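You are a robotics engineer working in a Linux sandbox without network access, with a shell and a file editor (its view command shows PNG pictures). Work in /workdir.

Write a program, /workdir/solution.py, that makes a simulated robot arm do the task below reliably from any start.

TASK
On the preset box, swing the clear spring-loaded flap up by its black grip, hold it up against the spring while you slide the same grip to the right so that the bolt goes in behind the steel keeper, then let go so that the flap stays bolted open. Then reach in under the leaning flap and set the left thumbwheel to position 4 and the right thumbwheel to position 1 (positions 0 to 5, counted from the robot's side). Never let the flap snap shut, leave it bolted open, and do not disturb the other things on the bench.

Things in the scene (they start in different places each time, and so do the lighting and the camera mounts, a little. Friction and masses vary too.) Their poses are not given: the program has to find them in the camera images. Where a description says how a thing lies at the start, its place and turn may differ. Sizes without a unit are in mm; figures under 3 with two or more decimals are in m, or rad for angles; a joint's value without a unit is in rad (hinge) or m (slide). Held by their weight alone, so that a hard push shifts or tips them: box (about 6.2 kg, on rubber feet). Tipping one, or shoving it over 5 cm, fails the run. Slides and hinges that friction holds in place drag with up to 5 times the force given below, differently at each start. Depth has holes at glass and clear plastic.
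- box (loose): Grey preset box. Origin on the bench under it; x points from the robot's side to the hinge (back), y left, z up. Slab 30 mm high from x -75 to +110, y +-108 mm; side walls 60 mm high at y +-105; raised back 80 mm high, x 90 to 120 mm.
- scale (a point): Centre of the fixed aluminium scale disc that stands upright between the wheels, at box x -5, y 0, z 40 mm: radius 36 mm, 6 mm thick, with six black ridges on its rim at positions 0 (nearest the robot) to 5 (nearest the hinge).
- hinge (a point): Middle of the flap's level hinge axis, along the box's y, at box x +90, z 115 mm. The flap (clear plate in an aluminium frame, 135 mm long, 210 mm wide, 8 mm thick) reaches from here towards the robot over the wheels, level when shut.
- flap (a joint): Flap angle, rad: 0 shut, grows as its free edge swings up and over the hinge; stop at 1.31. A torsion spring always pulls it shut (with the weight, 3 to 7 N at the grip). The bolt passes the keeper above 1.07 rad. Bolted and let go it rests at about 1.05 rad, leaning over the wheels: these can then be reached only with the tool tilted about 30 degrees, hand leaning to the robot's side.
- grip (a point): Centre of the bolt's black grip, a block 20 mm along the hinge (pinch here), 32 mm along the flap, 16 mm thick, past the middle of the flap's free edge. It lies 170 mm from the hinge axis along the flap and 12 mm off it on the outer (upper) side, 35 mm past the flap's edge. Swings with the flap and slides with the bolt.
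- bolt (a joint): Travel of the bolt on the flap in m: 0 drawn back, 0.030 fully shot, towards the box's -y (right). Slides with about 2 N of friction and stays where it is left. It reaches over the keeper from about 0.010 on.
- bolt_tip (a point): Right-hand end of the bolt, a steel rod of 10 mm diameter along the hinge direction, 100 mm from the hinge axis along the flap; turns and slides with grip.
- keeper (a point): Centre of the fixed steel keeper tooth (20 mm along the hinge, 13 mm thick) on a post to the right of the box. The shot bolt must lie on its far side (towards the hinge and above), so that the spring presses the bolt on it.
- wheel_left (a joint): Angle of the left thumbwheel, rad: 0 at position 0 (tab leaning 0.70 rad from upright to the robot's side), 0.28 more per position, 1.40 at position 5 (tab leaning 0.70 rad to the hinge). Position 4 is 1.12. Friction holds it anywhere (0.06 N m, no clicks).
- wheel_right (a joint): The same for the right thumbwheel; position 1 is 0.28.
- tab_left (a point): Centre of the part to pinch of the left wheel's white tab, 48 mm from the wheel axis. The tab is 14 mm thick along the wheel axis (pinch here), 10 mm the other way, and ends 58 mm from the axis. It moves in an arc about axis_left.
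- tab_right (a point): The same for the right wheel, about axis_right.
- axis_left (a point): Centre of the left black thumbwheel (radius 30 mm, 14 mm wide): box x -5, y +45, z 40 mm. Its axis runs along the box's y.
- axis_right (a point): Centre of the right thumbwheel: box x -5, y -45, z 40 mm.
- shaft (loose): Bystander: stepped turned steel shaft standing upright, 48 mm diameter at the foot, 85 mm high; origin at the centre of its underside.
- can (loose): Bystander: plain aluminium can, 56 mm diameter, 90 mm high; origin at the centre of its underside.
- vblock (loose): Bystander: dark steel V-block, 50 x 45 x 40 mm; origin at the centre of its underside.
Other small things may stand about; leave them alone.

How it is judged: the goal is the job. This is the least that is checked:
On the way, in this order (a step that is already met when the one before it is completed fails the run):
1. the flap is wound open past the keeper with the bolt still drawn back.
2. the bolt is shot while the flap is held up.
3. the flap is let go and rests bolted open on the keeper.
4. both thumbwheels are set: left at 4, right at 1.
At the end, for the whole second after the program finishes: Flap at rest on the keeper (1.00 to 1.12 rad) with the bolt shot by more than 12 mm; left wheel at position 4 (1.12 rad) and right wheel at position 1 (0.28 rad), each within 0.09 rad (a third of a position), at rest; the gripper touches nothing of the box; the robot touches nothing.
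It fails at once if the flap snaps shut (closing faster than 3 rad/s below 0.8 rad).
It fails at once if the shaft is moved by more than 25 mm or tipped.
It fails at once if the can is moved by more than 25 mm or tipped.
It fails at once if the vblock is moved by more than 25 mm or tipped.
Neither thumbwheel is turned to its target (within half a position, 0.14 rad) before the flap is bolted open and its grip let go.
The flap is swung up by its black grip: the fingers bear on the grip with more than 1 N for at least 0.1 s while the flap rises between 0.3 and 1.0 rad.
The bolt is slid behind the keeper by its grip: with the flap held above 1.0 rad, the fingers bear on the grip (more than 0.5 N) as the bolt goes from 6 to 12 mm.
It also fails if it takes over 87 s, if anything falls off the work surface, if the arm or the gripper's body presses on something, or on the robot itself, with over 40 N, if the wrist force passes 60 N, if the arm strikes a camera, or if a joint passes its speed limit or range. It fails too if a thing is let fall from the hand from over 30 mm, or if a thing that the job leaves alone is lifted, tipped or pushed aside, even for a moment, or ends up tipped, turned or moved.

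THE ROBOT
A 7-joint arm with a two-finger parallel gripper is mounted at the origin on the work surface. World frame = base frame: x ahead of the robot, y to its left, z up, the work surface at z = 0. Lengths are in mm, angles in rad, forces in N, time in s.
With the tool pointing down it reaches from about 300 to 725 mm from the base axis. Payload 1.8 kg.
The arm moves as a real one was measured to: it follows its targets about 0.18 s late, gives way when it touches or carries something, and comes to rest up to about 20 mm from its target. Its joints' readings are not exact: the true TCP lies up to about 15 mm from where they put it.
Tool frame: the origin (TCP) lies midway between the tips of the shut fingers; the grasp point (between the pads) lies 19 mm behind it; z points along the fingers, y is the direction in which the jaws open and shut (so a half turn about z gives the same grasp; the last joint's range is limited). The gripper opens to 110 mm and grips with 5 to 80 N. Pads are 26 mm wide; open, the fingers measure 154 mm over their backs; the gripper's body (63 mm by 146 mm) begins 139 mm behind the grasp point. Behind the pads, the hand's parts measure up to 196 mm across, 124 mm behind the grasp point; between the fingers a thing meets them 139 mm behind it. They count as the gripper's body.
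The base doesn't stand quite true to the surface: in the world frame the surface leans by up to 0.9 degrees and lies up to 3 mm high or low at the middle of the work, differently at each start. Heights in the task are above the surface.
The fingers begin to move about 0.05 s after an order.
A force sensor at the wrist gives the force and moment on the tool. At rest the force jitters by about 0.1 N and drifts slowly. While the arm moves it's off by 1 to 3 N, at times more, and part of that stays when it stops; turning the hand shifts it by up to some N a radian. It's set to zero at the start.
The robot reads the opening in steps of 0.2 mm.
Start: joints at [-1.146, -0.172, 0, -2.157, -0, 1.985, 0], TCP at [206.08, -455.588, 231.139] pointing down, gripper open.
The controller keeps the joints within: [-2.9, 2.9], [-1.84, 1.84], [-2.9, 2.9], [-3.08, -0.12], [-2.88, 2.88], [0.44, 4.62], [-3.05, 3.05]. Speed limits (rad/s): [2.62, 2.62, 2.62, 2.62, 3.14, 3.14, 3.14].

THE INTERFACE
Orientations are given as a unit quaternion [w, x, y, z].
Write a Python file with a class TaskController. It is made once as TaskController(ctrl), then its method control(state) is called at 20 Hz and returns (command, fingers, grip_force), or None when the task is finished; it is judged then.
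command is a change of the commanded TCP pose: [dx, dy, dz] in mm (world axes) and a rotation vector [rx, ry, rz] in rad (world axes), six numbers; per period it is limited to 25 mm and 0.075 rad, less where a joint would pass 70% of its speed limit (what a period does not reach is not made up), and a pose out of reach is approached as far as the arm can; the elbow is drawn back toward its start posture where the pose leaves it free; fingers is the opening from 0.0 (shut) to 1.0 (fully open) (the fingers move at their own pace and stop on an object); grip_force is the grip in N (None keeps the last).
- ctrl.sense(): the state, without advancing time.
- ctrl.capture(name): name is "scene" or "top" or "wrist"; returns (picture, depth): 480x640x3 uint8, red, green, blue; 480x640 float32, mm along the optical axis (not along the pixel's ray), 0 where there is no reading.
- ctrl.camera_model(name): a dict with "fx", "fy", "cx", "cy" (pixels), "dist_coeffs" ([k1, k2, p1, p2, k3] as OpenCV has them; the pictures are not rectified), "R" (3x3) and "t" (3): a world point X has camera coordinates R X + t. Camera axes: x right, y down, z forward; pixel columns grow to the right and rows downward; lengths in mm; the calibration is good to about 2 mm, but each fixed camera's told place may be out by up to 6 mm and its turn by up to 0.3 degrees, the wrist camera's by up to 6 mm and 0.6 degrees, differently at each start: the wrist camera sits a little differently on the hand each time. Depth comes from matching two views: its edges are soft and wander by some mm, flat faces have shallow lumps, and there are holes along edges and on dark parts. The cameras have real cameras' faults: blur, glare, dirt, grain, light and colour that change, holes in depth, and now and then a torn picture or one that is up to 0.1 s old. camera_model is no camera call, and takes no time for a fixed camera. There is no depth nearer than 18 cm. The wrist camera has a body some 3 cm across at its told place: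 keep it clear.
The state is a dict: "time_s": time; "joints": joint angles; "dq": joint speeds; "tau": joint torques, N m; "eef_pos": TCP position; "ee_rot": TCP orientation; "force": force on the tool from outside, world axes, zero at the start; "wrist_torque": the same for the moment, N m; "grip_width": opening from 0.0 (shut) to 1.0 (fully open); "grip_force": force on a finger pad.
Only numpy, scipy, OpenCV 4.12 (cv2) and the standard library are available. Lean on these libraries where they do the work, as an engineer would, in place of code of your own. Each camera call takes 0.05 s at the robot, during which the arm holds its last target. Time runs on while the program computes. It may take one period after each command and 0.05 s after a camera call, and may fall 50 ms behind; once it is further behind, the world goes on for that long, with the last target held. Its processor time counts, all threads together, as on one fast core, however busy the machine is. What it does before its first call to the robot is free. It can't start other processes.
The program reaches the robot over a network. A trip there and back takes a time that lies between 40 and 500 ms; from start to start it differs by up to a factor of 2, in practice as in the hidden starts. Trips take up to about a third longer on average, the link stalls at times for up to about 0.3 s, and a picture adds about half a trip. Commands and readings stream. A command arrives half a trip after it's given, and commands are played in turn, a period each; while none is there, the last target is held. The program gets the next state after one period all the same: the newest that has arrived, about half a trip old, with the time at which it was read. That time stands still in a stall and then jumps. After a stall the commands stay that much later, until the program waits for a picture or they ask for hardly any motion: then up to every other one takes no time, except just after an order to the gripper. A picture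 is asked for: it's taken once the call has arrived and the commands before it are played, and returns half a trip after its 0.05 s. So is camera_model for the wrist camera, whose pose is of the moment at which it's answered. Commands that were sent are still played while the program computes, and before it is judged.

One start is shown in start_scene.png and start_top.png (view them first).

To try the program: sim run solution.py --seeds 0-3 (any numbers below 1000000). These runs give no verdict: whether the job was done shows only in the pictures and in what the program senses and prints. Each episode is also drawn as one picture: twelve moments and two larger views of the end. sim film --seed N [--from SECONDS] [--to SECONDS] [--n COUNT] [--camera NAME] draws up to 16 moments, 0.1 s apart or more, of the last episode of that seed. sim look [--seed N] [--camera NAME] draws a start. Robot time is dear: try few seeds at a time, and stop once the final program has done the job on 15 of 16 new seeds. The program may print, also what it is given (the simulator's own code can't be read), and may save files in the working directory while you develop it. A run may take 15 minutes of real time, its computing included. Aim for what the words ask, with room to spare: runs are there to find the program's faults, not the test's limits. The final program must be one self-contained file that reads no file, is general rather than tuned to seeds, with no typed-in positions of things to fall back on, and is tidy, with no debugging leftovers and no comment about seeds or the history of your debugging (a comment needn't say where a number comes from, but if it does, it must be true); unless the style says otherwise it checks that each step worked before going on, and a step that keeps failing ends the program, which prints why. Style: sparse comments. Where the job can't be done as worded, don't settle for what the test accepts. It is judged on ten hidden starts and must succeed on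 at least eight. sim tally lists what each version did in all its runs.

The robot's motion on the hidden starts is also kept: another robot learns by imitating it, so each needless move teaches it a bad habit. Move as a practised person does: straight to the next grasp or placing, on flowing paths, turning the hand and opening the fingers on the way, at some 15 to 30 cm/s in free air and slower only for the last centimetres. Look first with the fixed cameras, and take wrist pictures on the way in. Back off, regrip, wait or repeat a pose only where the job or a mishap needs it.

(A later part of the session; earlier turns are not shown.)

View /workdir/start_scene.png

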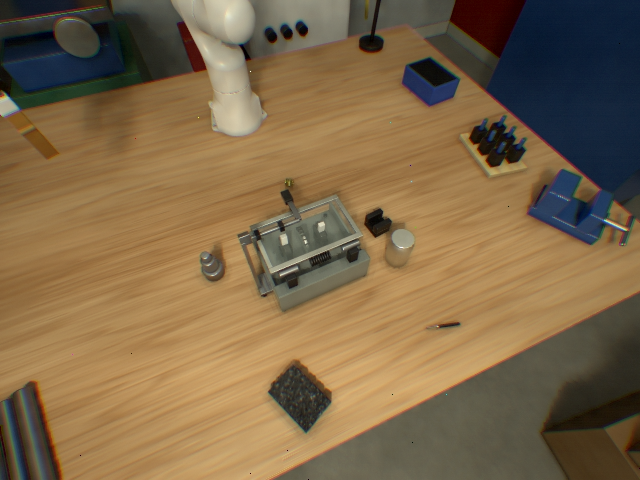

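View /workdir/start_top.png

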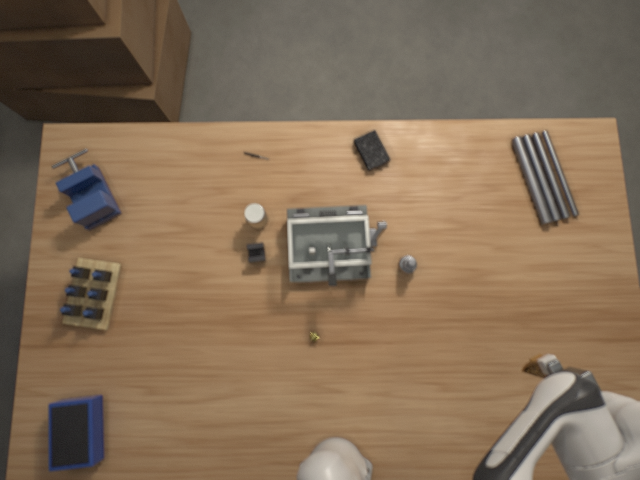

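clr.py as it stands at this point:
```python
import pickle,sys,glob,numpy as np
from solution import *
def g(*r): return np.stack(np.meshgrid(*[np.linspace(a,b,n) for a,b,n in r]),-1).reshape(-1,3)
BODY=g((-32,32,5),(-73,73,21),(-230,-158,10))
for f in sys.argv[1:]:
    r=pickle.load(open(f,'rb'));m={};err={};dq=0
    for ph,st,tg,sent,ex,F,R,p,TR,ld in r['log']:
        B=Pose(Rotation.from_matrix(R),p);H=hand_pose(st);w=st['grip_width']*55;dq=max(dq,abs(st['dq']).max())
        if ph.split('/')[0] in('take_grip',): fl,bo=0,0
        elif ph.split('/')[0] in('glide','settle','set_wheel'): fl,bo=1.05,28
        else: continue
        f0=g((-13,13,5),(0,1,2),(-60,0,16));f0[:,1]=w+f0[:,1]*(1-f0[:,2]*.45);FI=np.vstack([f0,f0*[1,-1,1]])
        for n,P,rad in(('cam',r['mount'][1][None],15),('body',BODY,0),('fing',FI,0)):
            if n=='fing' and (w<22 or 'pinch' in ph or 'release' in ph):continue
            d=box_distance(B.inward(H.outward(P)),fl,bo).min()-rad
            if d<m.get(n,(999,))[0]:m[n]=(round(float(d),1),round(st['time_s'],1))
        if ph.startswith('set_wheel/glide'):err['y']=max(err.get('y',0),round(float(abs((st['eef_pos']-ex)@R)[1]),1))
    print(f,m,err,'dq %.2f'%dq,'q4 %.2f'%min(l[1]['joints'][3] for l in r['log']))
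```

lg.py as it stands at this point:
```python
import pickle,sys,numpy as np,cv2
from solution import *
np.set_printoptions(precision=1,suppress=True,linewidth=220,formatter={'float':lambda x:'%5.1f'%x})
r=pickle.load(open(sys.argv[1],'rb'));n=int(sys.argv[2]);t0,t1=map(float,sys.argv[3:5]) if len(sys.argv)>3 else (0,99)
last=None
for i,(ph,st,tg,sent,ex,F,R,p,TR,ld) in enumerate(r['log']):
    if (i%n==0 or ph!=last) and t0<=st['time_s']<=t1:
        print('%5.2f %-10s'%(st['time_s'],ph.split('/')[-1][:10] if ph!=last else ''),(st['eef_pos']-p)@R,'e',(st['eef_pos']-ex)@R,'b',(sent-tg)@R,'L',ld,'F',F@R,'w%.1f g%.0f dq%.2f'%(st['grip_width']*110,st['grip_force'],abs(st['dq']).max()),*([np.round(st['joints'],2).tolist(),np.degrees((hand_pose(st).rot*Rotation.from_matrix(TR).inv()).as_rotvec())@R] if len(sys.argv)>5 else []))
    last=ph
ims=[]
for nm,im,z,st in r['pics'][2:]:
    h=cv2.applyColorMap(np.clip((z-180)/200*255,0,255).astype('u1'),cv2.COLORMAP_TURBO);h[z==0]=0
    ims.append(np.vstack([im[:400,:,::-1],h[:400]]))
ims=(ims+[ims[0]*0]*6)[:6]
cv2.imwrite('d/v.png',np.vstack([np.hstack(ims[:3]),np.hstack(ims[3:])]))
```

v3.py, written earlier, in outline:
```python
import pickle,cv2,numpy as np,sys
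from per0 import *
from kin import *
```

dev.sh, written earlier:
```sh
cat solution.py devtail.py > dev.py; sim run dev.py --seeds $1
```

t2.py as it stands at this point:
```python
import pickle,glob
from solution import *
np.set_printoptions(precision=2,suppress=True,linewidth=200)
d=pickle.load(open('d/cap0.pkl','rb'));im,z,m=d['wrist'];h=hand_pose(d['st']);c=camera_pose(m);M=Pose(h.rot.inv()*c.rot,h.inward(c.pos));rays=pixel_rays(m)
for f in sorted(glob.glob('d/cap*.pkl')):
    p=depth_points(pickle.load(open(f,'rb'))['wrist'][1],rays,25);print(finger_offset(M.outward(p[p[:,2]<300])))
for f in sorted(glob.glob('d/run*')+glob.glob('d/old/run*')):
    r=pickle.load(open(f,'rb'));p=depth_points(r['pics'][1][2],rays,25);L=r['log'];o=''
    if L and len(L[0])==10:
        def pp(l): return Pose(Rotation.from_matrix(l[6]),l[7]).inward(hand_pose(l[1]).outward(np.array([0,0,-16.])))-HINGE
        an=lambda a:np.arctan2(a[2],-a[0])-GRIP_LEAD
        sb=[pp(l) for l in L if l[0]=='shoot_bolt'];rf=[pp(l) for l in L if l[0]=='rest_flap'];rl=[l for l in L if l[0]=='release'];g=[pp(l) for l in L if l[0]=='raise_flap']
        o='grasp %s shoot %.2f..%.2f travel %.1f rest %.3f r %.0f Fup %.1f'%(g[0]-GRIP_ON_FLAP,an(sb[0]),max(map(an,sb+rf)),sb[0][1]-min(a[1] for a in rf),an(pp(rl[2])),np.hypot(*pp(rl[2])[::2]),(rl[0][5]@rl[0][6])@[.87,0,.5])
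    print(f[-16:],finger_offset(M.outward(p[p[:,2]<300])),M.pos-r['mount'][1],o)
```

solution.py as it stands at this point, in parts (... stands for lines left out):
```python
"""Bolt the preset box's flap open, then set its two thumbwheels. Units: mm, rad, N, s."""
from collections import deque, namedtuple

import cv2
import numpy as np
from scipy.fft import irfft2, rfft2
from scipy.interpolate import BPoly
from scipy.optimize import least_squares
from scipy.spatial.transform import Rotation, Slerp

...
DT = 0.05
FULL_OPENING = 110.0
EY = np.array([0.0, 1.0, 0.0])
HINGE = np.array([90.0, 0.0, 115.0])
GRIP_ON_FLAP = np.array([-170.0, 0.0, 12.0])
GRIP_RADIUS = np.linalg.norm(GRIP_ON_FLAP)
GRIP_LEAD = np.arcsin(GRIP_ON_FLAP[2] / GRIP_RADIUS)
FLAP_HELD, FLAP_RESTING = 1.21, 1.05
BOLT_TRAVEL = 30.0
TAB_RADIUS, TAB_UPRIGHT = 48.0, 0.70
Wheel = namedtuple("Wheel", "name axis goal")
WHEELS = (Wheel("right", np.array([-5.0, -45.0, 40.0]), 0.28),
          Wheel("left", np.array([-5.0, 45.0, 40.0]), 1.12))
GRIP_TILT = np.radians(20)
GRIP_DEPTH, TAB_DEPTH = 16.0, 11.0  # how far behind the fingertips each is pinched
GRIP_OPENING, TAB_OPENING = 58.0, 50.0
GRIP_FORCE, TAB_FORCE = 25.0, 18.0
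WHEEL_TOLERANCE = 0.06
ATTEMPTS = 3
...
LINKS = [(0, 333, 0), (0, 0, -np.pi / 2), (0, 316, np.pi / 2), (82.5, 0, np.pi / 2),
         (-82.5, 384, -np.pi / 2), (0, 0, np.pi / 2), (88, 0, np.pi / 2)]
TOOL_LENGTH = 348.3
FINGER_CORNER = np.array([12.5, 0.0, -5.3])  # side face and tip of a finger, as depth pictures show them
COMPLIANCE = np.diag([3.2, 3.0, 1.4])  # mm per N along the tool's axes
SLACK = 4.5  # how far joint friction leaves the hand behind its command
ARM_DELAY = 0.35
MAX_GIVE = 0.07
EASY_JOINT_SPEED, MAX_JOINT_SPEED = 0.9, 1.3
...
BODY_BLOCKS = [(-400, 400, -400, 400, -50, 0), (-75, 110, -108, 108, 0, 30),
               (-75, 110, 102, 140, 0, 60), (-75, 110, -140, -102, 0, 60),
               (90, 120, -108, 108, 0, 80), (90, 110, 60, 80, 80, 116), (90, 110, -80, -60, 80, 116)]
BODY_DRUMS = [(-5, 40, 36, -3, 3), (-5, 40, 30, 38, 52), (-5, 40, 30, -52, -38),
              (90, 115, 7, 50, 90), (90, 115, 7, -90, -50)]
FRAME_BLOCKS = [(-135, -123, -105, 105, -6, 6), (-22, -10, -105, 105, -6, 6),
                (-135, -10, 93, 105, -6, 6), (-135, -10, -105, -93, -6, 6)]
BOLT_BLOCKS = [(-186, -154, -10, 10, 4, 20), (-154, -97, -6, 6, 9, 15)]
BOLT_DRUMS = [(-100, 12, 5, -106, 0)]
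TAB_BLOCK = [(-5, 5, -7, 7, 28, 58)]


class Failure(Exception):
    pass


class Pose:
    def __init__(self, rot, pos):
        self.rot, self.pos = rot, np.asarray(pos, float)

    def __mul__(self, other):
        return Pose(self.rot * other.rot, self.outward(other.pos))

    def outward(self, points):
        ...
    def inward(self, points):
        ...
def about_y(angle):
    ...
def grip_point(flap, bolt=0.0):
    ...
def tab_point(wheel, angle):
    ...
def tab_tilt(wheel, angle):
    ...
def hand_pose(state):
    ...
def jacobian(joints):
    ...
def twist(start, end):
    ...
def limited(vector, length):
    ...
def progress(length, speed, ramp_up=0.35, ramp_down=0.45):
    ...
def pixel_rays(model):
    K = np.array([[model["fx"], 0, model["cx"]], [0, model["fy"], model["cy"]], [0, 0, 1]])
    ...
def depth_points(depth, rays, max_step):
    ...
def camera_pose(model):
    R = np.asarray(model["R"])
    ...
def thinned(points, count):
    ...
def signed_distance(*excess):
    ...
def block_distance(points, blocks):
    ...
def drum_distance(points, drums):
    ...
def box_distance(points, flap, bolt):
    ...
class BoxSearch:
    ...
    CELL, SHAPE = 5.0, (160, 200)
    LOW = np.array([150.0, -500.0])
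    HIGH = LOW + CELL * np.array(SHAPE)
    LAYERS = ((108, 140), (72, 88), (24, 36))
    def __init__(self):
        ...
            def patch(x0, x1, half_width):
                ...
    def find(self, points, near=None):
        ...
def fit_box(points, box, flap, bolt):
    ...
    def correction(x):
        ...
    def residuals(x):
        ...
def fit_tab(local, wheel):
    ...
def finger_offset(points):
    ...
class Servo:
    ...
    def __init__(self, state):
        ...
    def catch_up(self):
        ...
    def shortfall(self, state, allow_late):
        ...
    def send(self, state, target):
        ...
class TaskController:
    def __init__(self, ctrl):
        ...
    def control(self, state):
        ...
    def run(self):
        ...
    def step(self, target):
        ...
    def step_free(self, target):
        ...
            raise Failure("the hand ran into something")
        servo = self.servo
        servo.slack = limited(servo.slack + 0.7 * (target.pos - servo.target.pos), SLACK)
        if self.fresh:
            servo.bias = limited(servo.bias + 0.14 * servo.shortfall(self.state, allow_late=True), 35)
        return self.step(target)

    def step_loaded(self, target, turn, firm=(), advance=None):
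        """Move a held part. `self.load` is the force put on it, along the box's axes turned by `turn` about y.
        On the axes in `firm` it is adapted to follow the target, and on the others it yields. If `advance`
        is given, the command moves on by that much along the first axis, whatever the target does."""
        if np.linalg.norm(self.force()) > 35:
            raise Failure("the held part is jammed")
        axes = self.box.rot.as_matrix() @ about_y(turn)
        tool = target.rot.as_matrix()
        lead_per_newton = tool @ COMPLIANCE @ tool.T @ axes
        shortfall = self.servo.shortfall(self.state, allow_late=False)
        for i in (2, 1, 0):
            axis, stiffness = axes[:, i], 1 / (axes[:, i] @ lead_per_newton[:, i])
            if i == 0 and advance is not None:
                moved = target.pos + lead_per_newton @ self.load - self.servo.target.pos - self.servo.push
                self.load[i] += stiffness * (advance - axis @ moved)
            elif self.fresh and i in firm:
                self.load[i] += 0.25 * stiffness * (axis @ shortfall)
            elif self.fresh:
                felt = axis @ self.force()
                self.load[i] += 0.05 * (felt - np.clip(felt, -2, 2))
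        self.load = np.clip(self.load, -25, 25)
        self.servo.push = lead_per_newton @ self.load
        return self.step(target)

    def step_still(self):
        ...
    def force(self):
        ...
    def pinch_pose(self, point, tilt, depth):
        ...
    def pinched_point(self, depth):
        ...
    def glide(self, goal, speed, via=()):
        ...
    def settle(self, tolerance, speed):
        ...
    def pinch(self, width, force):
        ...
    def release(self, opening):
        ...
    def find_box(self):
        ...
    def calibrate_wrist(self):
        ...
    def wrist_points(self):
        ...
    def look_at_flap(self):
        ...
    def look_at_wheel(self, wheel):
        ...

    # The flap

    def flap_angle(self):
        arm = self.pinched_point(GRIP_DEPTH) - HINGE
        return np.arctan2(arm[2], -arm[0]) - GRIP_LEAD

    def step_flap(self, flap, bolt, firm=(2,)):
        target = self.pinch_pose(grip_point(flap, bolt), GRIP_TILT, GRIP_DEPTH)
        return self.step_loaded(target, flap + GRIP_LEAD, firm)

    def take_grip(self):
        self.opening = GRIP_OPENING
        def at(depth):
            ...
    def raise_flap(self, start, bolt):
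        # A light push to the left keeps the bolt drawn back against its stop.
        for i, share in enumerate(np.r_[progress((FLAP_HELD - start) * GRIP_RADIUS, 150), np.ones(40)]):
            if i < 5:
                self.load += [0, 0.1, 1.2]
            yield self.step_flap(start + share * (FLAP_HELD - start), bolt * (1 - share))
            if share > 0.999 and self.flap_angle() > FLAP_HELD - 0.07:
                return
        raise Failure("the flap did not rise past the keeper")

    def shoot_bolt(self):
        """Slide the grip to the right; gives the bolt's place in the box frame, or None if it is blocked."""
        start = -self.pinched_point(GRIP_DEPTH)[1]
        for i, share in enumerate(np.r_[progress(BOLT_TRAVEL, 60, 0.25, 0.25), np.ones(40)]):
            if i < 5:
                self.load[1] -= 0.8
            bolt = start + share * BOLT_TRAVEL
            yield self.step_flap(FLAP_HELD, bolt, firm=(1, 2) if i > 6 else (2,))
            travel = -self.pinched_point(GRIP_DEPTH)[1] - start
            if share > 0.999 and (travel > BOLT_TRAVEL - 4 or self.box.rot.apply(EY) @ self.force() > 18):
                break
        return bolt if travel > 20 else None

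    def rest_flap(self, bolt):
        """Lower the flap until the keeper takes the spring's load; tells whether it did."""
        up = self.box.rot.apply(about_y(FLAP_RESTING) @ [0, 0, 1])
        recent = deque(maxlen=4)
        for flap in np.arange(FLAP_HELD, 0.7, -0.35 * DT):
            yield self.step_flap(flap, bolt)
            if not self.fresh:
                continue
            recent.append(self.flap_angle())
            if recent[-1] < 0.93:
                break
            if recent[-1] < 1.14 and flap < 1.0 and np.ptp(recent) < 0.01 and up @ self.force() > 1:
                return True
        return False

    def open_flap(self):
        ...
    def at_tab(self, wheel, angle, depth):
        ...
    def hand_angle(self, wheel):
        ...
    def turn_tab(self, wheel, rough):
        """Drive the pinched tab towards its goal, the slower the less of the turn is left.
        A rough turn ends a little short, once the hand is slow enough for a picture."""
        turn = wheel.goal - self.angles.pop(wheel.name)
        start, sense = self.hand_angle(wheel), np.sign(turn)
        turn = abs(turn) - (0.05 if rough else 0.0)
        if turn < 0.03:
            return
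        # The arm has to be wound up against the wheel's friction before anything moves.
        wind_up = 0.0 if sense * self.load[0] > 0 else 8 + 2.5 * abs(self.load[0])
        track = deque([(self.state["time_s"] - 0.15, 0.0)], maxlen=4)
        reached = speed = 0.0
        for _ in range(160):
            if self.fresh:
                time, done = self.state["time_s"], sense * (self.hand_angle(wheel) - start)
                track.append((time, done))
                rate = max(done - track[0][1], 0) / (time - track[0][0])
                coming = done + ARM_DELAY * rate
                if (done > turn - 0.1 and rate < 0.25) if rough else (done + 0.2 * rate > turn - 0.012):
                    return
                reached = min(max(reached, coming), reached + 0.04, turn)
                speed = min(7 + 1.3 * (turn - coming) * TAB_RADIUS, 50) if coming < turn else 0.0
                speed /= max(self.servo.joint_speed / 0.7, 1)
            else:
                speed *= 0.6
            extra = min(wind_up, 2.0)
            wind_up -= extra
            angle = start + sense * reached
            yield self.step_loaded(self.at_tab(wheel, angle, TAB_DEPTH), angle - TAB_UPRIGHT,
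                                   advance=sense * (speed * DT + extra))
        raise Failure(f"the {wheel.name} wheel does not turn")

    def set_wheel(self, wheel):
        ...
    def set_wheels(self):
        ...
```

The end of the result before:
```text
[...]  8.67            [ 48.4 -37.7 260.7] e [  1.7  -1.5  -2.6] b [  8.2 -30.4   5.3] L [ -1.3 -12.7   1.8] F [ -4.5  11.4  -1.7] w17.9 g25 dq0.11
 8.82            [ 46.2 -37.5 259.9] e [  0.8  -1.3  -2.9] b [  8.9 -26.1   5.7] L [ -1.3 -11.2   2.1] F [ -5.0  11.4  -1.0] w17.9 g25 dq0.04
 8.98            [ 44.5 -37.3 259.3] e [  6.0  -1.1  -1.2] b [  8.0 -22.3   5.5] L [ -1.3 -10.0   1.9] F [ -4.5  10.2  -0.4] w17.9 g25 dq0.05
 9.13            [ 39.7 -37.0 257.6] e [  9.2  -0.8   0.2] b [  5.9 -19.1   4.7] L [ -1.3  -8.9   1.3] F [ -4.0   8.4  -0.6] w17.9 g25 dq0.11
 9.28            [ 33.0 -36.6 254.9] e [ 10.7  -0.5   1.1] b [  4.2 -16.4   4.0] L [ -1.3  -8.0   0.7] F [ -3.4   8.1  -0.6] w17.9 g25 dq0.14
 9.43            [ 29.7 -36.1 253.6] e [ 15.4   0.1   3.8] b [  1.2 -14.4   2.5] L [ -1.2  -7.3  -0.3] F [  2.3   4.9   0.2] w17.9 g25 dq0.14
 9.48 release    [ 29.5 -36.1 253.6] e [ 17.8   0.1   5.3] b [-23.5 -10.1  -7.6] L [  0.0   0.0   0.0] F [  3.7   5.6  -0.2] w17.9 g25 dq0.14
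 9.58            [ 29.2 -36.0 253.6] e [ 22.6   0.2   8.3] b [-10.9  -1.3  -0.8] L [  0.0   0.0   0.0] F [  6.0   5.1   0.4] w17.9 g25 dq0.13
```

```bash
cd /workdir; python3 - <<'E'
s=open('solution.py').read()
def rep(a,b):
    global s
    assert s.count(a)==1,(s.count(a),a);s=s.replace(a,b)
def span(a,b,new):
    global s
    i=s.index(a);j=s.index(b,i);s=s[:i]+new+s[j:]
span("    def step_loaded(self","        if np.linalg.norm(self.force()) > 35",'''    def step_loaded(self, target, turn, modes, advance=0.0):
        """Move a held part. `self.load` is the force put on it, along the box's axes turned by `turn` about y;
        `modes` says how it is found for each of them."""
''')
span("        for i in (2, 1, 0):","        self.load = np.clip",'''        for i in (2, 1, 0):
            axis, stiffness = axes[:, i], 1 / (axes[:, i] @ lead_per_newton[:, i])
            felt = axis @ self.force()
            if modes[i] is Mode.DRIVE:
                moved = target.pos + lead_per_newton @ self.load - self.servo.target.pos - self.servo.push
                self.load[i] += stiffness * (advance - axis @ moved)
            elif not self.fresh:
                continue
            elif modes[i] is Mode.FOLLOW:
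                self.load[i] += 0.25 * stiffness * (axis @ shortfall)
            elif modes[i] is Mode.CARRY:
                self.load[i] += 0.2 * (-0.65 * felt - self.load[i])
            else:
                self.load[i] += 0.05 * (felt - np.clip(felt, -2, 2))
''')
rep("class Pose:",'''class Mode(Enum):
    YIELD = "give way to the force felt"
    CARRY = "make up for most of the force felt"
    FOLLOW = "press as hard as it takes to reach the target"
    DRIVE = "advance the command by a set step, whatever the target does"


class Pose:''')
rep("import deque, namedtuple\n","import deque, namedtuple\nfrom enum import Enum\n")
rep("def step_flap(self, flap, bolt, firm=(2,)):","def step_flap(self, flap, bolt, swing, slide=Mode.YIELD):")
rep("flap + GRIP_LEAD, firm)","flap + GRIP_LEAD, (Mode.YIELD, slide, swing))")
span("        # A light push to the left",'        raise Failure("the flap did not rise','''        shares = progress((FLAP_HELD - start) * GRIP_RADIUS, 150)
        for i, share in enumerate(np.r_[shares, np.ones(60)]):
            # Aiming a little to the left keeps the bolt drawn back against its stop.
            yield self.step_flap(start + share * (FLAP_HELD - start), bolt * (1 - share) - 1.5 * share,
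                                 Mode.CARRY if i < len(shares) + 8 else Mode.FOLLOW)
            if i >= len(shares) - 1 and self.flap_angle() > FLAP_HELD - 0.07:
                return
''')
rep("""            yield self.step_flap(FLAP_HELD, bolt, firm=(1, 2) if i > 6 else (2,))
""","""            modes = (Mode.FOLLOW, Mode.FOLLOW) if i > 6 else (Mode.CARRY, Mode.YIELD)
            yield self.step_flap(FLAP_HELD, bolt, *modes)
""")
rep("yield self.step_flap(flap, bolt)","yield self.step_flap(flap, bolt, Mode.FOLLOW)")
rep("""                                   advance=sense""","""                                   (Mode.DRIVE, Mode.YIELD, Mode.YIELD), sense""")
open('solution.py','w').write(s)
E
sed -i '1,/^for f in sorted(glob.glob(.d\/cap/!b' t2.py; sed -i "s/+glob.glob('d\/old\/run\*')//; s/^for f in sorted(glob.glob('d\/cap\*.pkl')):/for f in []:/" t2.py
mv d/run* d/old; bash dev.sh 10,11,15,16 | grep -v drawn; python3 clr.py d/run*; python3 t2.py
```

```text
seed 10: ran (25.16 s, 0.68 s of it while the program computed)
  peaks (forces smoothed over 0.04 s; joint_speed as a share of its limit): {'wrist_N': 15.12, 'joint_speed': 0.32}
  printed:
      fit d [0.7 0.4 0.3] rot [-0.6  0.1 -0.5] share 0.90  84ms
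      fit d [-1.   0.3 -0.8] rot [-0.1  0.3  0.6] share 0.91  64ms right 1.185 left None
      fit d [-1.6  0.7 -0.6] rot [-0.   0.3 -0.1] share 0.92  64ms right 0.41 left 0.098
      fit d [ 3.9 -0.6  2.7] rot [ 0.1 -0.5 -0.3] share 0.87  76ms right 0.285 left 0.12
      fit d [ 1.5  2.8 -0.5] rot [ 0.1 -0.   0.3] share 0.89  76ms right 0.285 left 0.99
      fit d [-1.9  0.3 -0.5] rot [-0.   0.2 -0.2] share 0.88  72ms right 0.29 left 1.12
    Done: flap bolted open; right wheel at 0.29 rad, left wheel at 1.12 rad
    d/run_549_-153.pkl yaw -3 glide@0.0 settle@2.3 glide@2.6 settle@3.8 pinch@4.0 raise_flap@4.2 shoot_bolt@6.3 rest_flap@7.6 release@8.8 glide@9.3 settle@10.7 glide@11.1 settle@12.7 pinch@12.8 turn_tab@13.1 release@15.9 glide@16.3 settle@17.3 glide@17.5 settle@18.7 pinch@18.9 turn_tab@19.2 release@21.9 glide@22.3 settle@23.0
seed 11: ran (26.02 s, 0.74 s of it while the program computed)
  peaks (forces smoothed over 0.04 s; joint_speed as a share of its limit): {'wrist_N': 13.26, 'joint_speed': 0.29}
  printed:
      fit d [ 0.9 -4.7  0.3] rot [-0.8 -1.8  1.2] share 0.91  80ms
      fit d [-6.2  2.1 -5.7] rot [0.2 0.6 0.4] share 0.91  75ms right 0.935 left 0.685
      fit d [-1.9  0.5 -0.6] rot [0.1 0.5 0.1] share 0.91  64ms right 0.38 left 0.665
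      fit d [4.1 0.2 2.6] rot [ 0.2 -0.5 -0.2] share 0.90  70ms right 0.305 left 0.68
      fit d [-0.7 -0.3 -1.2] rot [0.  0.4 0.1] share 0.89  75ms right 0.295 left 0.995
      fit d [0.1 0.1 0.5] rot [-0.  -0.3  0. ] share 0.86  72ms right 0.305 left 1.125
    Done: flap bolted open; right wheel at 0.30 rad, left wheel at 1.12 rad
    d/run_548_+027.pkl yaw -28 glide@0.0 settle@2.9 glide@3.2 settle@4.4 pinch@4.8 raise_flap@5.2 shoot_bolt@7.3 rest_flap@8.7 release@9.7 glide@10.2 settle@11.6 glide@12.0 settle@13.5 pinch@13.7 turn_tab@14.0 release@17.2 glide@17.5 settle@18.5 glide@18.9 settle@20.3 pinch@20.5 turn_tab@20.8 release@22.8 glide@23.2 settle@23.9
seed 15: ran (34.03 s, 0.79 s of it while the program computed)
  peaks (forces smoothed over 0.04 s; joint_speed as a share of its limit): {'wrist_N': 12.75, 'joint_speed': 0.28}
  printed:
      fit d [1.9 3.7 0.2] rot [ 1.1 -0.7  0.3] share 0.89  84ms
      fit d [-4.7 -1.2 -2.8] rot [-0.1  0.8  0.3] share 0.88  68ms right 1.215 left 0.445
      fit d [-1.8  0.3 -0.9] rot [0.1 0.3 0.2] share 0.90  64ms right 0.395 left None
      fit d [4.3 1.2 1.8] rot [ 0.3 -0.2 -0.3] share 0.88  80ms right 0.305 left 0.43
      fit d [ 0.  -1.8 -1.3] rot [-0.1  0.1  0.1] share 0.91  68ms right 0.3 left 0.97
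      fit d [-1.4 -0.6 -1.1] rot [-0.2 -0.1 -0.1] share 0.86  80ms right 0.3 left 1.205
      fit d [0.5 0.5 1.2] rot [ 0.1 -0.   0.1] share 0.91  72ms right 0.295 left 1.205
      fit d [0.5 0.9 0.2] rot [ 0.2  0.  -0.2] share 0.85  76ms right 0.295 left 1.155
    Done: flap bolted open; right wheel at 0.29 rad, left wheel at 1.15 rad
    d/run_563_+140.pkl yaw -32 glide@0.0 settle@3.4 glide@3.9 settle@5.2 pinch@5.4 raise_flap@5.7 shoot_bolt@7.8 rest_flap@9.4 release@10.5 glide@11.1 settle@12.5 glide@13.0 settle@14.6 pinch@14.8 turn_tab@15.1 release@18.1 glide@18.4 settle@19.5 glide@19.8 settle@21.1 pinch@21.4 turn_tab@21.6 release@24.5 glide@25.0 settle@25.8 glide@26.2 settle@27.9 pinch@28.2 turn_tab@28.6 release@30.8 glide@31.2 settle@31.9
seed 16: ran (26.27 s, 0.74 s of it while the program computed)
  peaks (forces smoothed over 0.04 s; joint_speed as a share of its limit): {'wrist_N': 12.34, 'joint_speed': 0.34}
  printed:
      fit d [-0.3 -2.4  0.1] rot [-1.4 -0.8 -1.2] share 0.91  80ms
      fit d [-3.1  5.6 -1.8] rot [0.4 0.5 0.2] share 0.88  80ms right 0.83 left None
      fit d [-1.7  1.2 -1. ] rot [0.1 0.2 0.1] share 0.90  80ms right 0.355 left 0.145
      fit d [ 3.4 -0.3  1.6] rot [ 0.1 -0.1 -0.1] share 0.87  76ms right 0.295 left 0.135
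      fit d [-1. -0. -1.] rot [ 0.  -0.1 -0. ] share 0.93  60ms right 0.3 left 0.98
      fit d [-1.2 -0.1  0.3] rot [ 0.1  0.3 -0.1] share 0.87  84ms right 0.305 left 1.115
    Done: flap bolted open; right wheel at 0.30 rad, left wheel at 1.11 rad
    d/run_585_-102.pkl yaw -19 glide@0.0 settle@2.7 glide@3.0 settle@4.3 pinch@4.6 raise_flap@4.9 shoot_bolt@6.9 rest_flap@8.1 release@9.3 glide@9.8 settle@11.3 glide@11.6 settle@13.1 pinch@13.3 turn_tab@13.7 release@16.9 glide@17.2 settle@18.3 glide@18.6 settle@19.9 pinch@20.2 turn_tab@20.5 release@23.1 glide@23.4 settle@24.2
4 run
d/run_548_+027.pkl {'cam': (26.6, 13.9), 'body': (48.8, 14.0), 'fing': (5.1, 10.3)} {'y': 11.0} dq 0.78 q4 -2.78
d/run_549_-153.pkl {'cam': (21.7, 13.0), 'body': (43.0, 13.1), 'fing': (5.8, 10.1)} {'y': 7.1} dq 0.83 q4 -2.79
d/run_563_+140.pkl {'cam': (26.1, 15.1), 'body': (44.8, 24.9), 'fing': (3.5, 11.1)} {'y': 12.9} dq 0.75 q4 -2.72
d/run_585_-102.pkl {'cam': (32.6, 14.1), 'body': (38.6, 23.7), 'fing': (7.6, 20.1)} {'y': 6.8} dq 0.88 q4 -2.71
run_548_+027.pkl [-4.84  3.63  3.64] [-4.84  3.62  3.64] grasp [0.15 0.67 2.06] shoot 1.15..1.25 travel 31.8 rest 1.093 r 168 Fup 3.2
run_549_-153.pkl [-3.57 -2.46  5.14] [-3.57 -2.46  5.14] grasp [-1.23 -0.48  0.16] shoot 1.15..1.22 travel 30.7 rest 1.048 r 171 Fup 4.9
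run_563_+140.pkl [-0.05 -3.95 -1.55] [-0.05 -3.95 -1.55] grasp [-3.92 -1.65  0.07] shoot 1.16..1.23 travel 32.4 rest 1.074 r 172 Fup 2.5
run_585_-102.pkl [-3.45  0.74 -1.44] [-3.45  0.74 -1.44] grasp [-0.52 -0.32  1.92] shoot 1.14..1.21 travel 28.9 rest 1.072 r 171 Fup 2.7
```

```bash
cd /workdir; python3 lg.py d/run_563_+140.pkl 2 21.5 25.1;  python3 lg.py d/run_563_+140.pkl 3 7.5 12; sim film --seed 15 --from 5 --to 26 --n 12 --camera wrist
```

```text
21.55            [-13.4  44.3  79.8] e [ -1.2  -0.7   3.0] b [  3.2   7.7   4.4] L [  0.0   0.0   0.0] F [  0.5   0.4   0.2] w30.1 g0 dq0.04
21.65 turn_tab   [-13.2  44.2  80.0] e [ -1.0  -0.8   3.2] b [  7.3   7.5   6.3] L [  1.4  -0.1   0.1] F [ -2.1  -3.4   2.9] w11.4 g18 dq0.04
21.75            [-13.1  44.2  80.1] e [ -1.0  -0.8   3.2] b [ 15.0   7.1  10.1] L [  4.2  -0.2   0.3] F [ -2.5  -3.2   3.1] w11.4 g18 dq0.04
21.85            [-13.0  44.1  80.1] e [ -0.8  -0.9   3.3] b [ 20.9   6.9  12.9] L [  6.2  -0.3   0.4] F [ -5.0  -2.5   3.0] w11.4 g18 dq0.03
21.95            [-12.5  43.9  80.3] e [ -0.4  -1.1   3.4] b [ 23.7   6.8  14.0] L [  7.2  -0.3   0.5] F [ -6.2  -1.5   0.9] w11.4 g18 dq0.03
22.05            [-11.2  43.7  80.6] e [  0.8  -1.3   3.8] b [ 24.5   6.8  13.5] L [  7.5  -0.3   0.5] F [ -6.2  -0.7  -1.0] w11.4 g18 dq0.06
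22.15            [ -8.9  43.7  81.1] e [  2.8  -1.3   4.2] b [ 24.2   6.8  12.4] L [  7.5  -0.3   0.5] F [ -6.4  -0.6  -1.9] w11.4 g18 dq0.05
22.25            [ -5.9  43.6  81.6] e [  4.0  -1.4   4.2] b [ 23.2   6.8  11.2] L [  7.2  -0.3   0.5] F [ -6.6  -0.6  -1.2] w11.7 g18 dq0.07
22.35            [ -2.8  43.5  81.8] e [  4.2  -1.5   3.9] b [ 21.5   6.8   9.8] L [  6.7  -0.3   0.5] F [ -7.1  -0.6  -0.0] w11.7 g18 dq0.06
22.45            [  0.2  43.4  81.9] e [  3.6  -1.6   3.6] b [ 19.3   6.8   8.4] L [  6.0  -0.3   0.5] F [ -7.4  -0.9   0.5] w11.7 g18 dq0.05
22.55            [  2.7  43.4  81.8] e [  2.4  -1.6   3.3] b [ 17.7   6.8   7.5] L [  5.5  -0.3   0.5] F [ -7.0  -1.0   1.2] w11.7 g18 dq0.04
22.64            [  4.7  43.3  81.6] e [  0.6  -1.7   3.3] b [ 18.7   6.8   7.5] L [  6.0  -0.3   0.5] F [ -7.6  -1.7   1.4] w11.7 g18 dq0.04
22.75            [  6.9  43.3  81.4] e [ -1.0  -1.7   3.5] b [ 18.6   6.8   7.2] L [  6.0  -0.3   0.5] F [ -8.0  -1.3   2.0] w11.7 g18 dq0.04
22.85            [  8.7  43.2  81.1] e [ -1.7  -1.8   3.6] b [ 18.6   6.8   6.9] L [  6.1  -0.3   0.5] F [ -8.0  -1.2   2.5] w11.7 g18 dq0.03
22.95            [ 10.3  43.2  80.8] e [ -1.4  -1.8   3.6] b [ 18.9   6.8   6.8] L [  6.3  -0.3   0.5] F [ -7.8  -1.1   2.8] w11.7 g18 dq0.04
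23.05            [ 11.7  43.1  80.5] e [ -1.4  -1.9   3.6] b [ 19.3   6.8   6.6] L [  6.5  -0.3   0.5] F [ -8.2  -1.1   2.4] w11.7 g18 dq0.03
23.15            [ 12.9  43.1  80.2] e [ -1.2  -1.9   3.6] b [ 19.5   6.8   6.5] L [  6.6  -0.3   0.5] F [ -7.9  -1.3   2.6] w11.7 g18 dq0.03
23.25            [ 14.0  43.1  80.0] e [ -0.9  -1.9   3.6] b [ 19.8   6.8   6.3] L [  6.8  -0.3   0.5] F [ -7.9  -1.4   2.4] w11.7 g18 dq0.03
23.55            [ 16.7  44.7  80.5] e [ -0.2  -2.0   3.4] b [ 21.6   6.8   6.6] L [  7.5  -0.3   0.5] F [ -7.9  -1.6   2.8] w11.7 g18 dq0.01
23.57            [ 16.7  44.7  80.5] e [ -0.2  -2.0   3.4] b [ 22.3   6.8   6.6] L [  7.9  -0.3   0.5] F [ -7.7  -1.4   2.9] w11.7 g18 dq0.01
23.57            [ 16.7  44.7  80.5] e [  0.8  -1.2   3.6] b [ 22.6   6.8   6.6] L [  8.0  -0.3   0.5] F [ -7.7  -1.4   2.9] w11.7 g18 dq0.01
23.85            [ 17.7  44.7  80.1] e [  1.5  -0.6   3.9] b [ 22.1   6.8   6.1] L [  7.9  -0.3   0.5] F [ -7.9  -1.3   2.3] w11.7 g18 dq0.01
23.95            [ 17.9  44.7  80.1] e [  1.5  -0.4   4.0] b [ 23.5   6.8   6.2] L [  8.5  -0.3   0.5] F [ -8.0  -1.1   2.9] w11.7 g18 dq0.01
24.05            [ 18.1  44.6  80.0] e [  1.4  -0.4   4.1] b [ 24.9   6.8   6.2] L [  9.1  -0.3   0.5] F [ -8.1  -1.2   2.7] w11.7 g18 dq0.02
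24.14            [ 18.5  44.6  79.8] e [  1.0  -0.4   4.3] b [ 25.6   6.8   6.1] L [  9.5  -0.3   0.5] F [ -7.8  -1.0   2.9] w11.7 g18 dq0.02
24.24            [ 18.9  44.6  79.6] e [  1.3  -0.4   4.2] b [ 25.9   6.8   5.8] L [  9.7  -0.3   0.5] F [ -8.0  -1.1   2.8] w11.7 g18 dq0.03
24.35            [ 19.8  44.6  79.3] e [  1.9  -0.4   3.9] b [ 24.7   6.8   5.1] L [  9.5  -0.3   0.5] F [ -8.3  -1.0   2.8] w11.7 g18 dq0.03
24.45            [ 20.7  44.6  78.9] e [  2.5  -0.4   3.7] b [ 23.7   6.8   4.7] L [  9.2  -0.3   0.5] F [ -8.1  -1.0   2.3] w11.7 g18 dq0.02
24.49 release    [ 21.2  44.5  78.7] e [  2.7  -0.5   3.6] b [ 19.3   7.4   1.6] L [  0.0   0.0   0.0] F [ -7.9  -1.0   2.4] w11.7 g18 dq0.02
24.54            [ 21.8  44.5  78.5] e [  2.8  -0.5   3.6] b [ 14.8   7.4   3.3] L [  0.0   0.0   0.0] F [ -8.0  -1.0   2.3] w11.7 g18 dq0.03
24.65            [ 22.9  44.5  77.9] e [  2.6  -0.5   3.6] b [  5.7   7.6   6.7] L [  0.0   0.0   0.0] F [ -8.1  -1.0   2.5] w11.7 g18 dq0.02
24.75            [ 23.9  44.5  77.4] e [  2.9  -0.3   1.2] b [  1.1   7.6   8.4] L [  0.0   0.0   0.0] F [ -7.9  -0.9   2.7] w11.7 g18 dq0.03
24.85            [ 24.7  44.4  77.0] e [  3.6  -0.2  -1.0] b [  1.1   7.6   8.4] L [  0.0   0.0   0.0] F [ -7.3  -1.1   3.2] w11.7 g18 dq0.03
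24.95            [ 24.6  44.7  77.0] e [  3.5   0.1  -1.5] b [  1.1   7.6   8.4] L [  0.0   0.0   0.0] F [ -3.7  -1.6   1.5] w11.7 g18 dq0.03
25.04 glide      [ 24.7  45.2  77.4] e [  3.5   0.7  -1.3] b [  0.6   7.6   8.6] L [  0.0   0.0   0.0] F [  0.4   0.3   0.0] w28.6 g0 dq0.04
 7.53            [  2.6  -4.4 244.4] e [-36.2  -5.9 -16.0] b [ 15.7   4.6   7.6] L [ -0.3  -0.2   5.9] F [ -9.5  -1.6   0.2] w17.9 g25 dq0.41
 7.67            [ 23.3  -5.0 256.1] e [-21.9  -6.4  -6.6] b [ 15.2   4.0   7.9] L [ -0.6  -0.4   5.8] F [ -9.5  -3.7   2.2] w17.9 g25 dq0.35
 7.83 shoot_bolt [ 36.9  -5.3 261.9] e [ -9.6  -6.8  -1.3] b [ 13.8   1.0   8.1] L [ -1.1  -1.4   5.3] F [ -8.8  -3.5   3.5] w17.9 g25 dq0.17
 7.97            [ 40.4  -5.4 263.2] e [ -6.3  -6.9  -0.0] b [ 13.0  -6.9   8.7] L [ -1.6  -4.0   5.1] F [ -9.5  -3.7   2.9] w17.9 g25 dq0.07
 8.12            [ 39.5  -5.4 262.9] e [ -7.1  -1.9  -0.3] b [ 13.0 -10.0   9.3] L [ -2.0  -5.1   5.2] F [ -8.8  -3.7   1.9] w17.9 g25 dq0.07
 8.28            [ 39.9  -5.9 262.9] e [ -6.8   3.7  -0.3] b [ 16.3  -5.7  11.0] L [ -2.4  -3.6   6.3] F [ -8.8  -0.1   2.9] w17.9 g25 dq0.09
 8.43            [ 40.5  -6.2 263.1] e [ -6.2  11.8  -0.1] b [ 17.3 -10.0  11.9] L [ -2.8  -5.1   6.7] F [ -8.9   3.3   1.3] w17.9 g25 dq0.09
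 8.57            [ 42.0  -6.6 263.6] e [ -4.7  20.3   0.4] b [ 18.1 -15.7  12.4] L [ -2.9  -7.0   7.0] F [ -8.4   6.8  -0.3] w17.9 g25 dq0.12
 8.68            [ 43.1  -6.7 264.0] e [ -3.5  26.5   0.8] b [ 18.6 -20.4  12.5] L [ -3.0  -8.5   7.1] F [ -8.4   8.2  -0.9] w17.9 g25 dq0.08
 8.88            [ 45.9 -10.1 264.9] e [ -0.8  24.7   1.7] b [ 18.4 -24.7  12.5] L [ -3.0 -10.0   7.1] F [ -8.1   9.3  -0.3] w17.9 g25 dq0.10
 9.03            [ 47.5 -18.2 265.5] e [  0.8  16.8   2.3] b [ 17.8 -31.6  12.3] L [ -3.0 -12.3   6.9] F [ -7.9   9.4  -0.9] w17.9 g25 dq0.11
 9.18            [ 48.3 -25.4 265.9] e [  1.6   9.7   2.6] b [ 17.1 -32.0  12.0] L [ -3.0 -12.4   6.6] F [ -7.8   9.1  -0.8] w17.9 g25 dq0.08
 9.18            [ 48.3 -25.4 265.9] e [  1.6   9.7   2.6] b [ 17.1 -32.0  12.0] L [ -3.0 -12.4   6.6] F [ -7.8   9.1  -0.8] w17.9 g25 dq0.08
 9.43 rest_flap  [ 48.0 -32.6 265.8] e [  1.3   2.4   2.6] b [ 16.7 -30.9  11.9] L [ -3.0 -12.0   6.5] F [ -8.5   9.7  -0.8] w17.9 g25 dq0.10
 9.47            [ 48.0 -34.4 265.8] e [  1.3   0.7   2.6] b [ 16.2 -29.8  11.9] L [ -3.0 -11.7   6.4] F [ -7.9   9.1  -1.0] w17.9 g25 dq0.10
 9.62            [ 47.5 -37.1 265.7] e [  0.8  -2.0   2.5] b [ 15.2 -26.2  12.1] L [ -3.0 -10.5   6.3] F [ -7.6  10.2  -1.8] w17.9 g25 dq0.04
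 9.78            [ 46.4 -37.0 265.4] e [  3.0  -1.9   3.1] b [ 14.7 -22.6  12.4] L [ -3.0  -9.3   6.3] F [ -7.3   9.9  -1.2] w17.9 g25 dq0.01
 9.93            [ 45.7 -36.8 265.1] e [  9.9  -1.7   5.6] b [ 11.4 -19.4  11.6] L [ -3.0  -8.2   5.4] F [ -7.0   8.8  -0.3] w17.9 g25 dq0.03
10.07            [ 41.0 -36.6 263.5] e [ 13.3  -1.5   7.2] b [  7.3 -16.5  10.3] L [ -3.1  -7.2   4.3] F [ -5.4   7.9  -0.5] w17.9 g25 dq0.09
10.22            [ 34.0 -36.3 260.9] e [ 14.4  -1.2   8.4] b [  3.6 -14.3   8.9] L [ -3.1  -6.5   3.2] F [ -5.3   6.7  -0.8] w17.9 g25 dq0.11
10.38            [ 25.2 -35.9 257.1] e [ 13.5  -0.8   8.7] b [  0.1 -12.6   7.4] L [ -3.1  -5.9   2.2] F [ -3.8   5.5  -0.6] w17.9 g25 dq0.15
10.53 release    [ 24.4 -35.6 256.9] e [ 20.3  -0.6  13.2] b [-30.0  -7.8 -12.0] L [  0.0   0.0   0.0] F [  2.5   4.9   0.8] w18.2 g25 dq0.12
10.68            [ 23.8 -35.4 256.8] e [ 27.1  -0.3  18.1] b [-10.3   2.0   1.1] L [  0.0   0.0   0.0] F [  6.7   4.4   1.6] w18.2 g25 dq0.13
10.82            [ 23.1 -35.1 256.7] e [  7.9   0.3   5.8] b [ -3.7   5.2   5.4] L [  0.0   0.0   0.0] F [ 10.4   3.9   3.5] w18.2 g25 dq0.13
10.94            [ 22.9 -35.0 256.8] e [  0.0   0.6   0.9] b [ -3.7   5.2   5.4] L [  0.0   0.0   0.0] F [ 11.4   3.6   2.2] w18.2 g25 dq0.08
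11.12 glide      [ 20.0 -37.1 255.3] e [ -4.4  -1.4  -1.6] b [ -3.2   5.4   5.7] L [  0.0   0.0   0.0] F [ -1.4  -0.2  -1.0] w46.0 g0 dq0.20
11.28            [ 19.4 -36.5 257.6] e [ -5.0  -0.9   0.8] b [ -5.9   5.8   6.2] L [  0.0   0.0   0.0] F [ -0.1   1.0   0.6] w57.5 g0 dq0.11
11.41            [ 21.1 -34.9 259.7] e [ -2.8   0.8   2.7] b [ -5.4   5.4   4.4] L [  0.0   0.0   0.0] F [  0.1   0.2   0.2] w58.0 g0 dq0.04
11.57            [ 21.5 -34.2 259.5] e [  6.7   1.5   1.6] b [ -4.6   4.9   1.5] L [  0.0   0.0   0.0] F [  0.1   0.2   0.5] w58.0 g0 dq0.01
11.72            [ 19.1 -32.7 259.0] e [ 26.6   3.4   3.4] b [ -2.3   4.5  -0.1] L [  0.0   0.0   0.0] F [  0.9  -1.0   0.4] w58.0 g0 dq0.09
11.88            [  5.7 -24.9 257.0] e [ 35.1  12.3  15.8] b [ -0.7   3.7  -0.2] L [  0.0   0.0   0.0] F [  2.0   0.4   0.5] w58.0 g0 dq0.32
picture: /workdir/pics/part_0_15.png
```

View /workdir/pics/part_0_15.png

```bash
cd /workdir; cat > sc.py <<'E'
import pickle,sys,glob
from solution import *
from v3 import plot
rows=[]
for f in sorted(glob.glob('d/run*'))[:4]:
    r=pickle.load(open(f,'rb'));M=Pose(Rotation.from_matrix(r['mount'][0]),r['mount'][1]);Q=[]
    T=np.array([l[1]['time_s'] for l in r['log']])
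    for n,im,z,st in (r['pics'][5],r['pics'][-1]):
        p=M.outward(depth_points(z,r['lens'],9));p=p[~((p[:,2]<4)&(abs(p[:,0])<17)&(abs(p[:,1])>st['grip_width']*55-1))];P=hand_pose(st).outward(p)
        l=r['log'][min(np.searchsorted(T,st['time_s'])+1,len(T)-1)];B,_=fit_box(P,Pose(Rotation.from_matrix(l[6]),l[7]),1.05,30);L=B.inward(P)
        Q.append(L[(abs(L[:,1])<3)|(abs(L[:,1]+45)<6)] if not Q else L[abs(L[:,1]-45)<6])
    L=np.vstack(Q)-[-5,0,40];im=plot(L,(0,2),((-50,50),(-12,68)),L[:,1]/120+.5,8)
    for k in range(6):
        a=.28*k-.7;cv2.line(im,(400,544),(int(400+520*np.sin(a)),int(544-520*np.cos(a))),(255,255,255) if k in(1,4) else (110,110,110))
    rows.append(im)
cv2.imwrite('d/v.png',np.vstack([np.hstack(rows[:2]),np.hstack(rows[2:])]))
E
python3 sc.py
```

View /workdir/d/v.png

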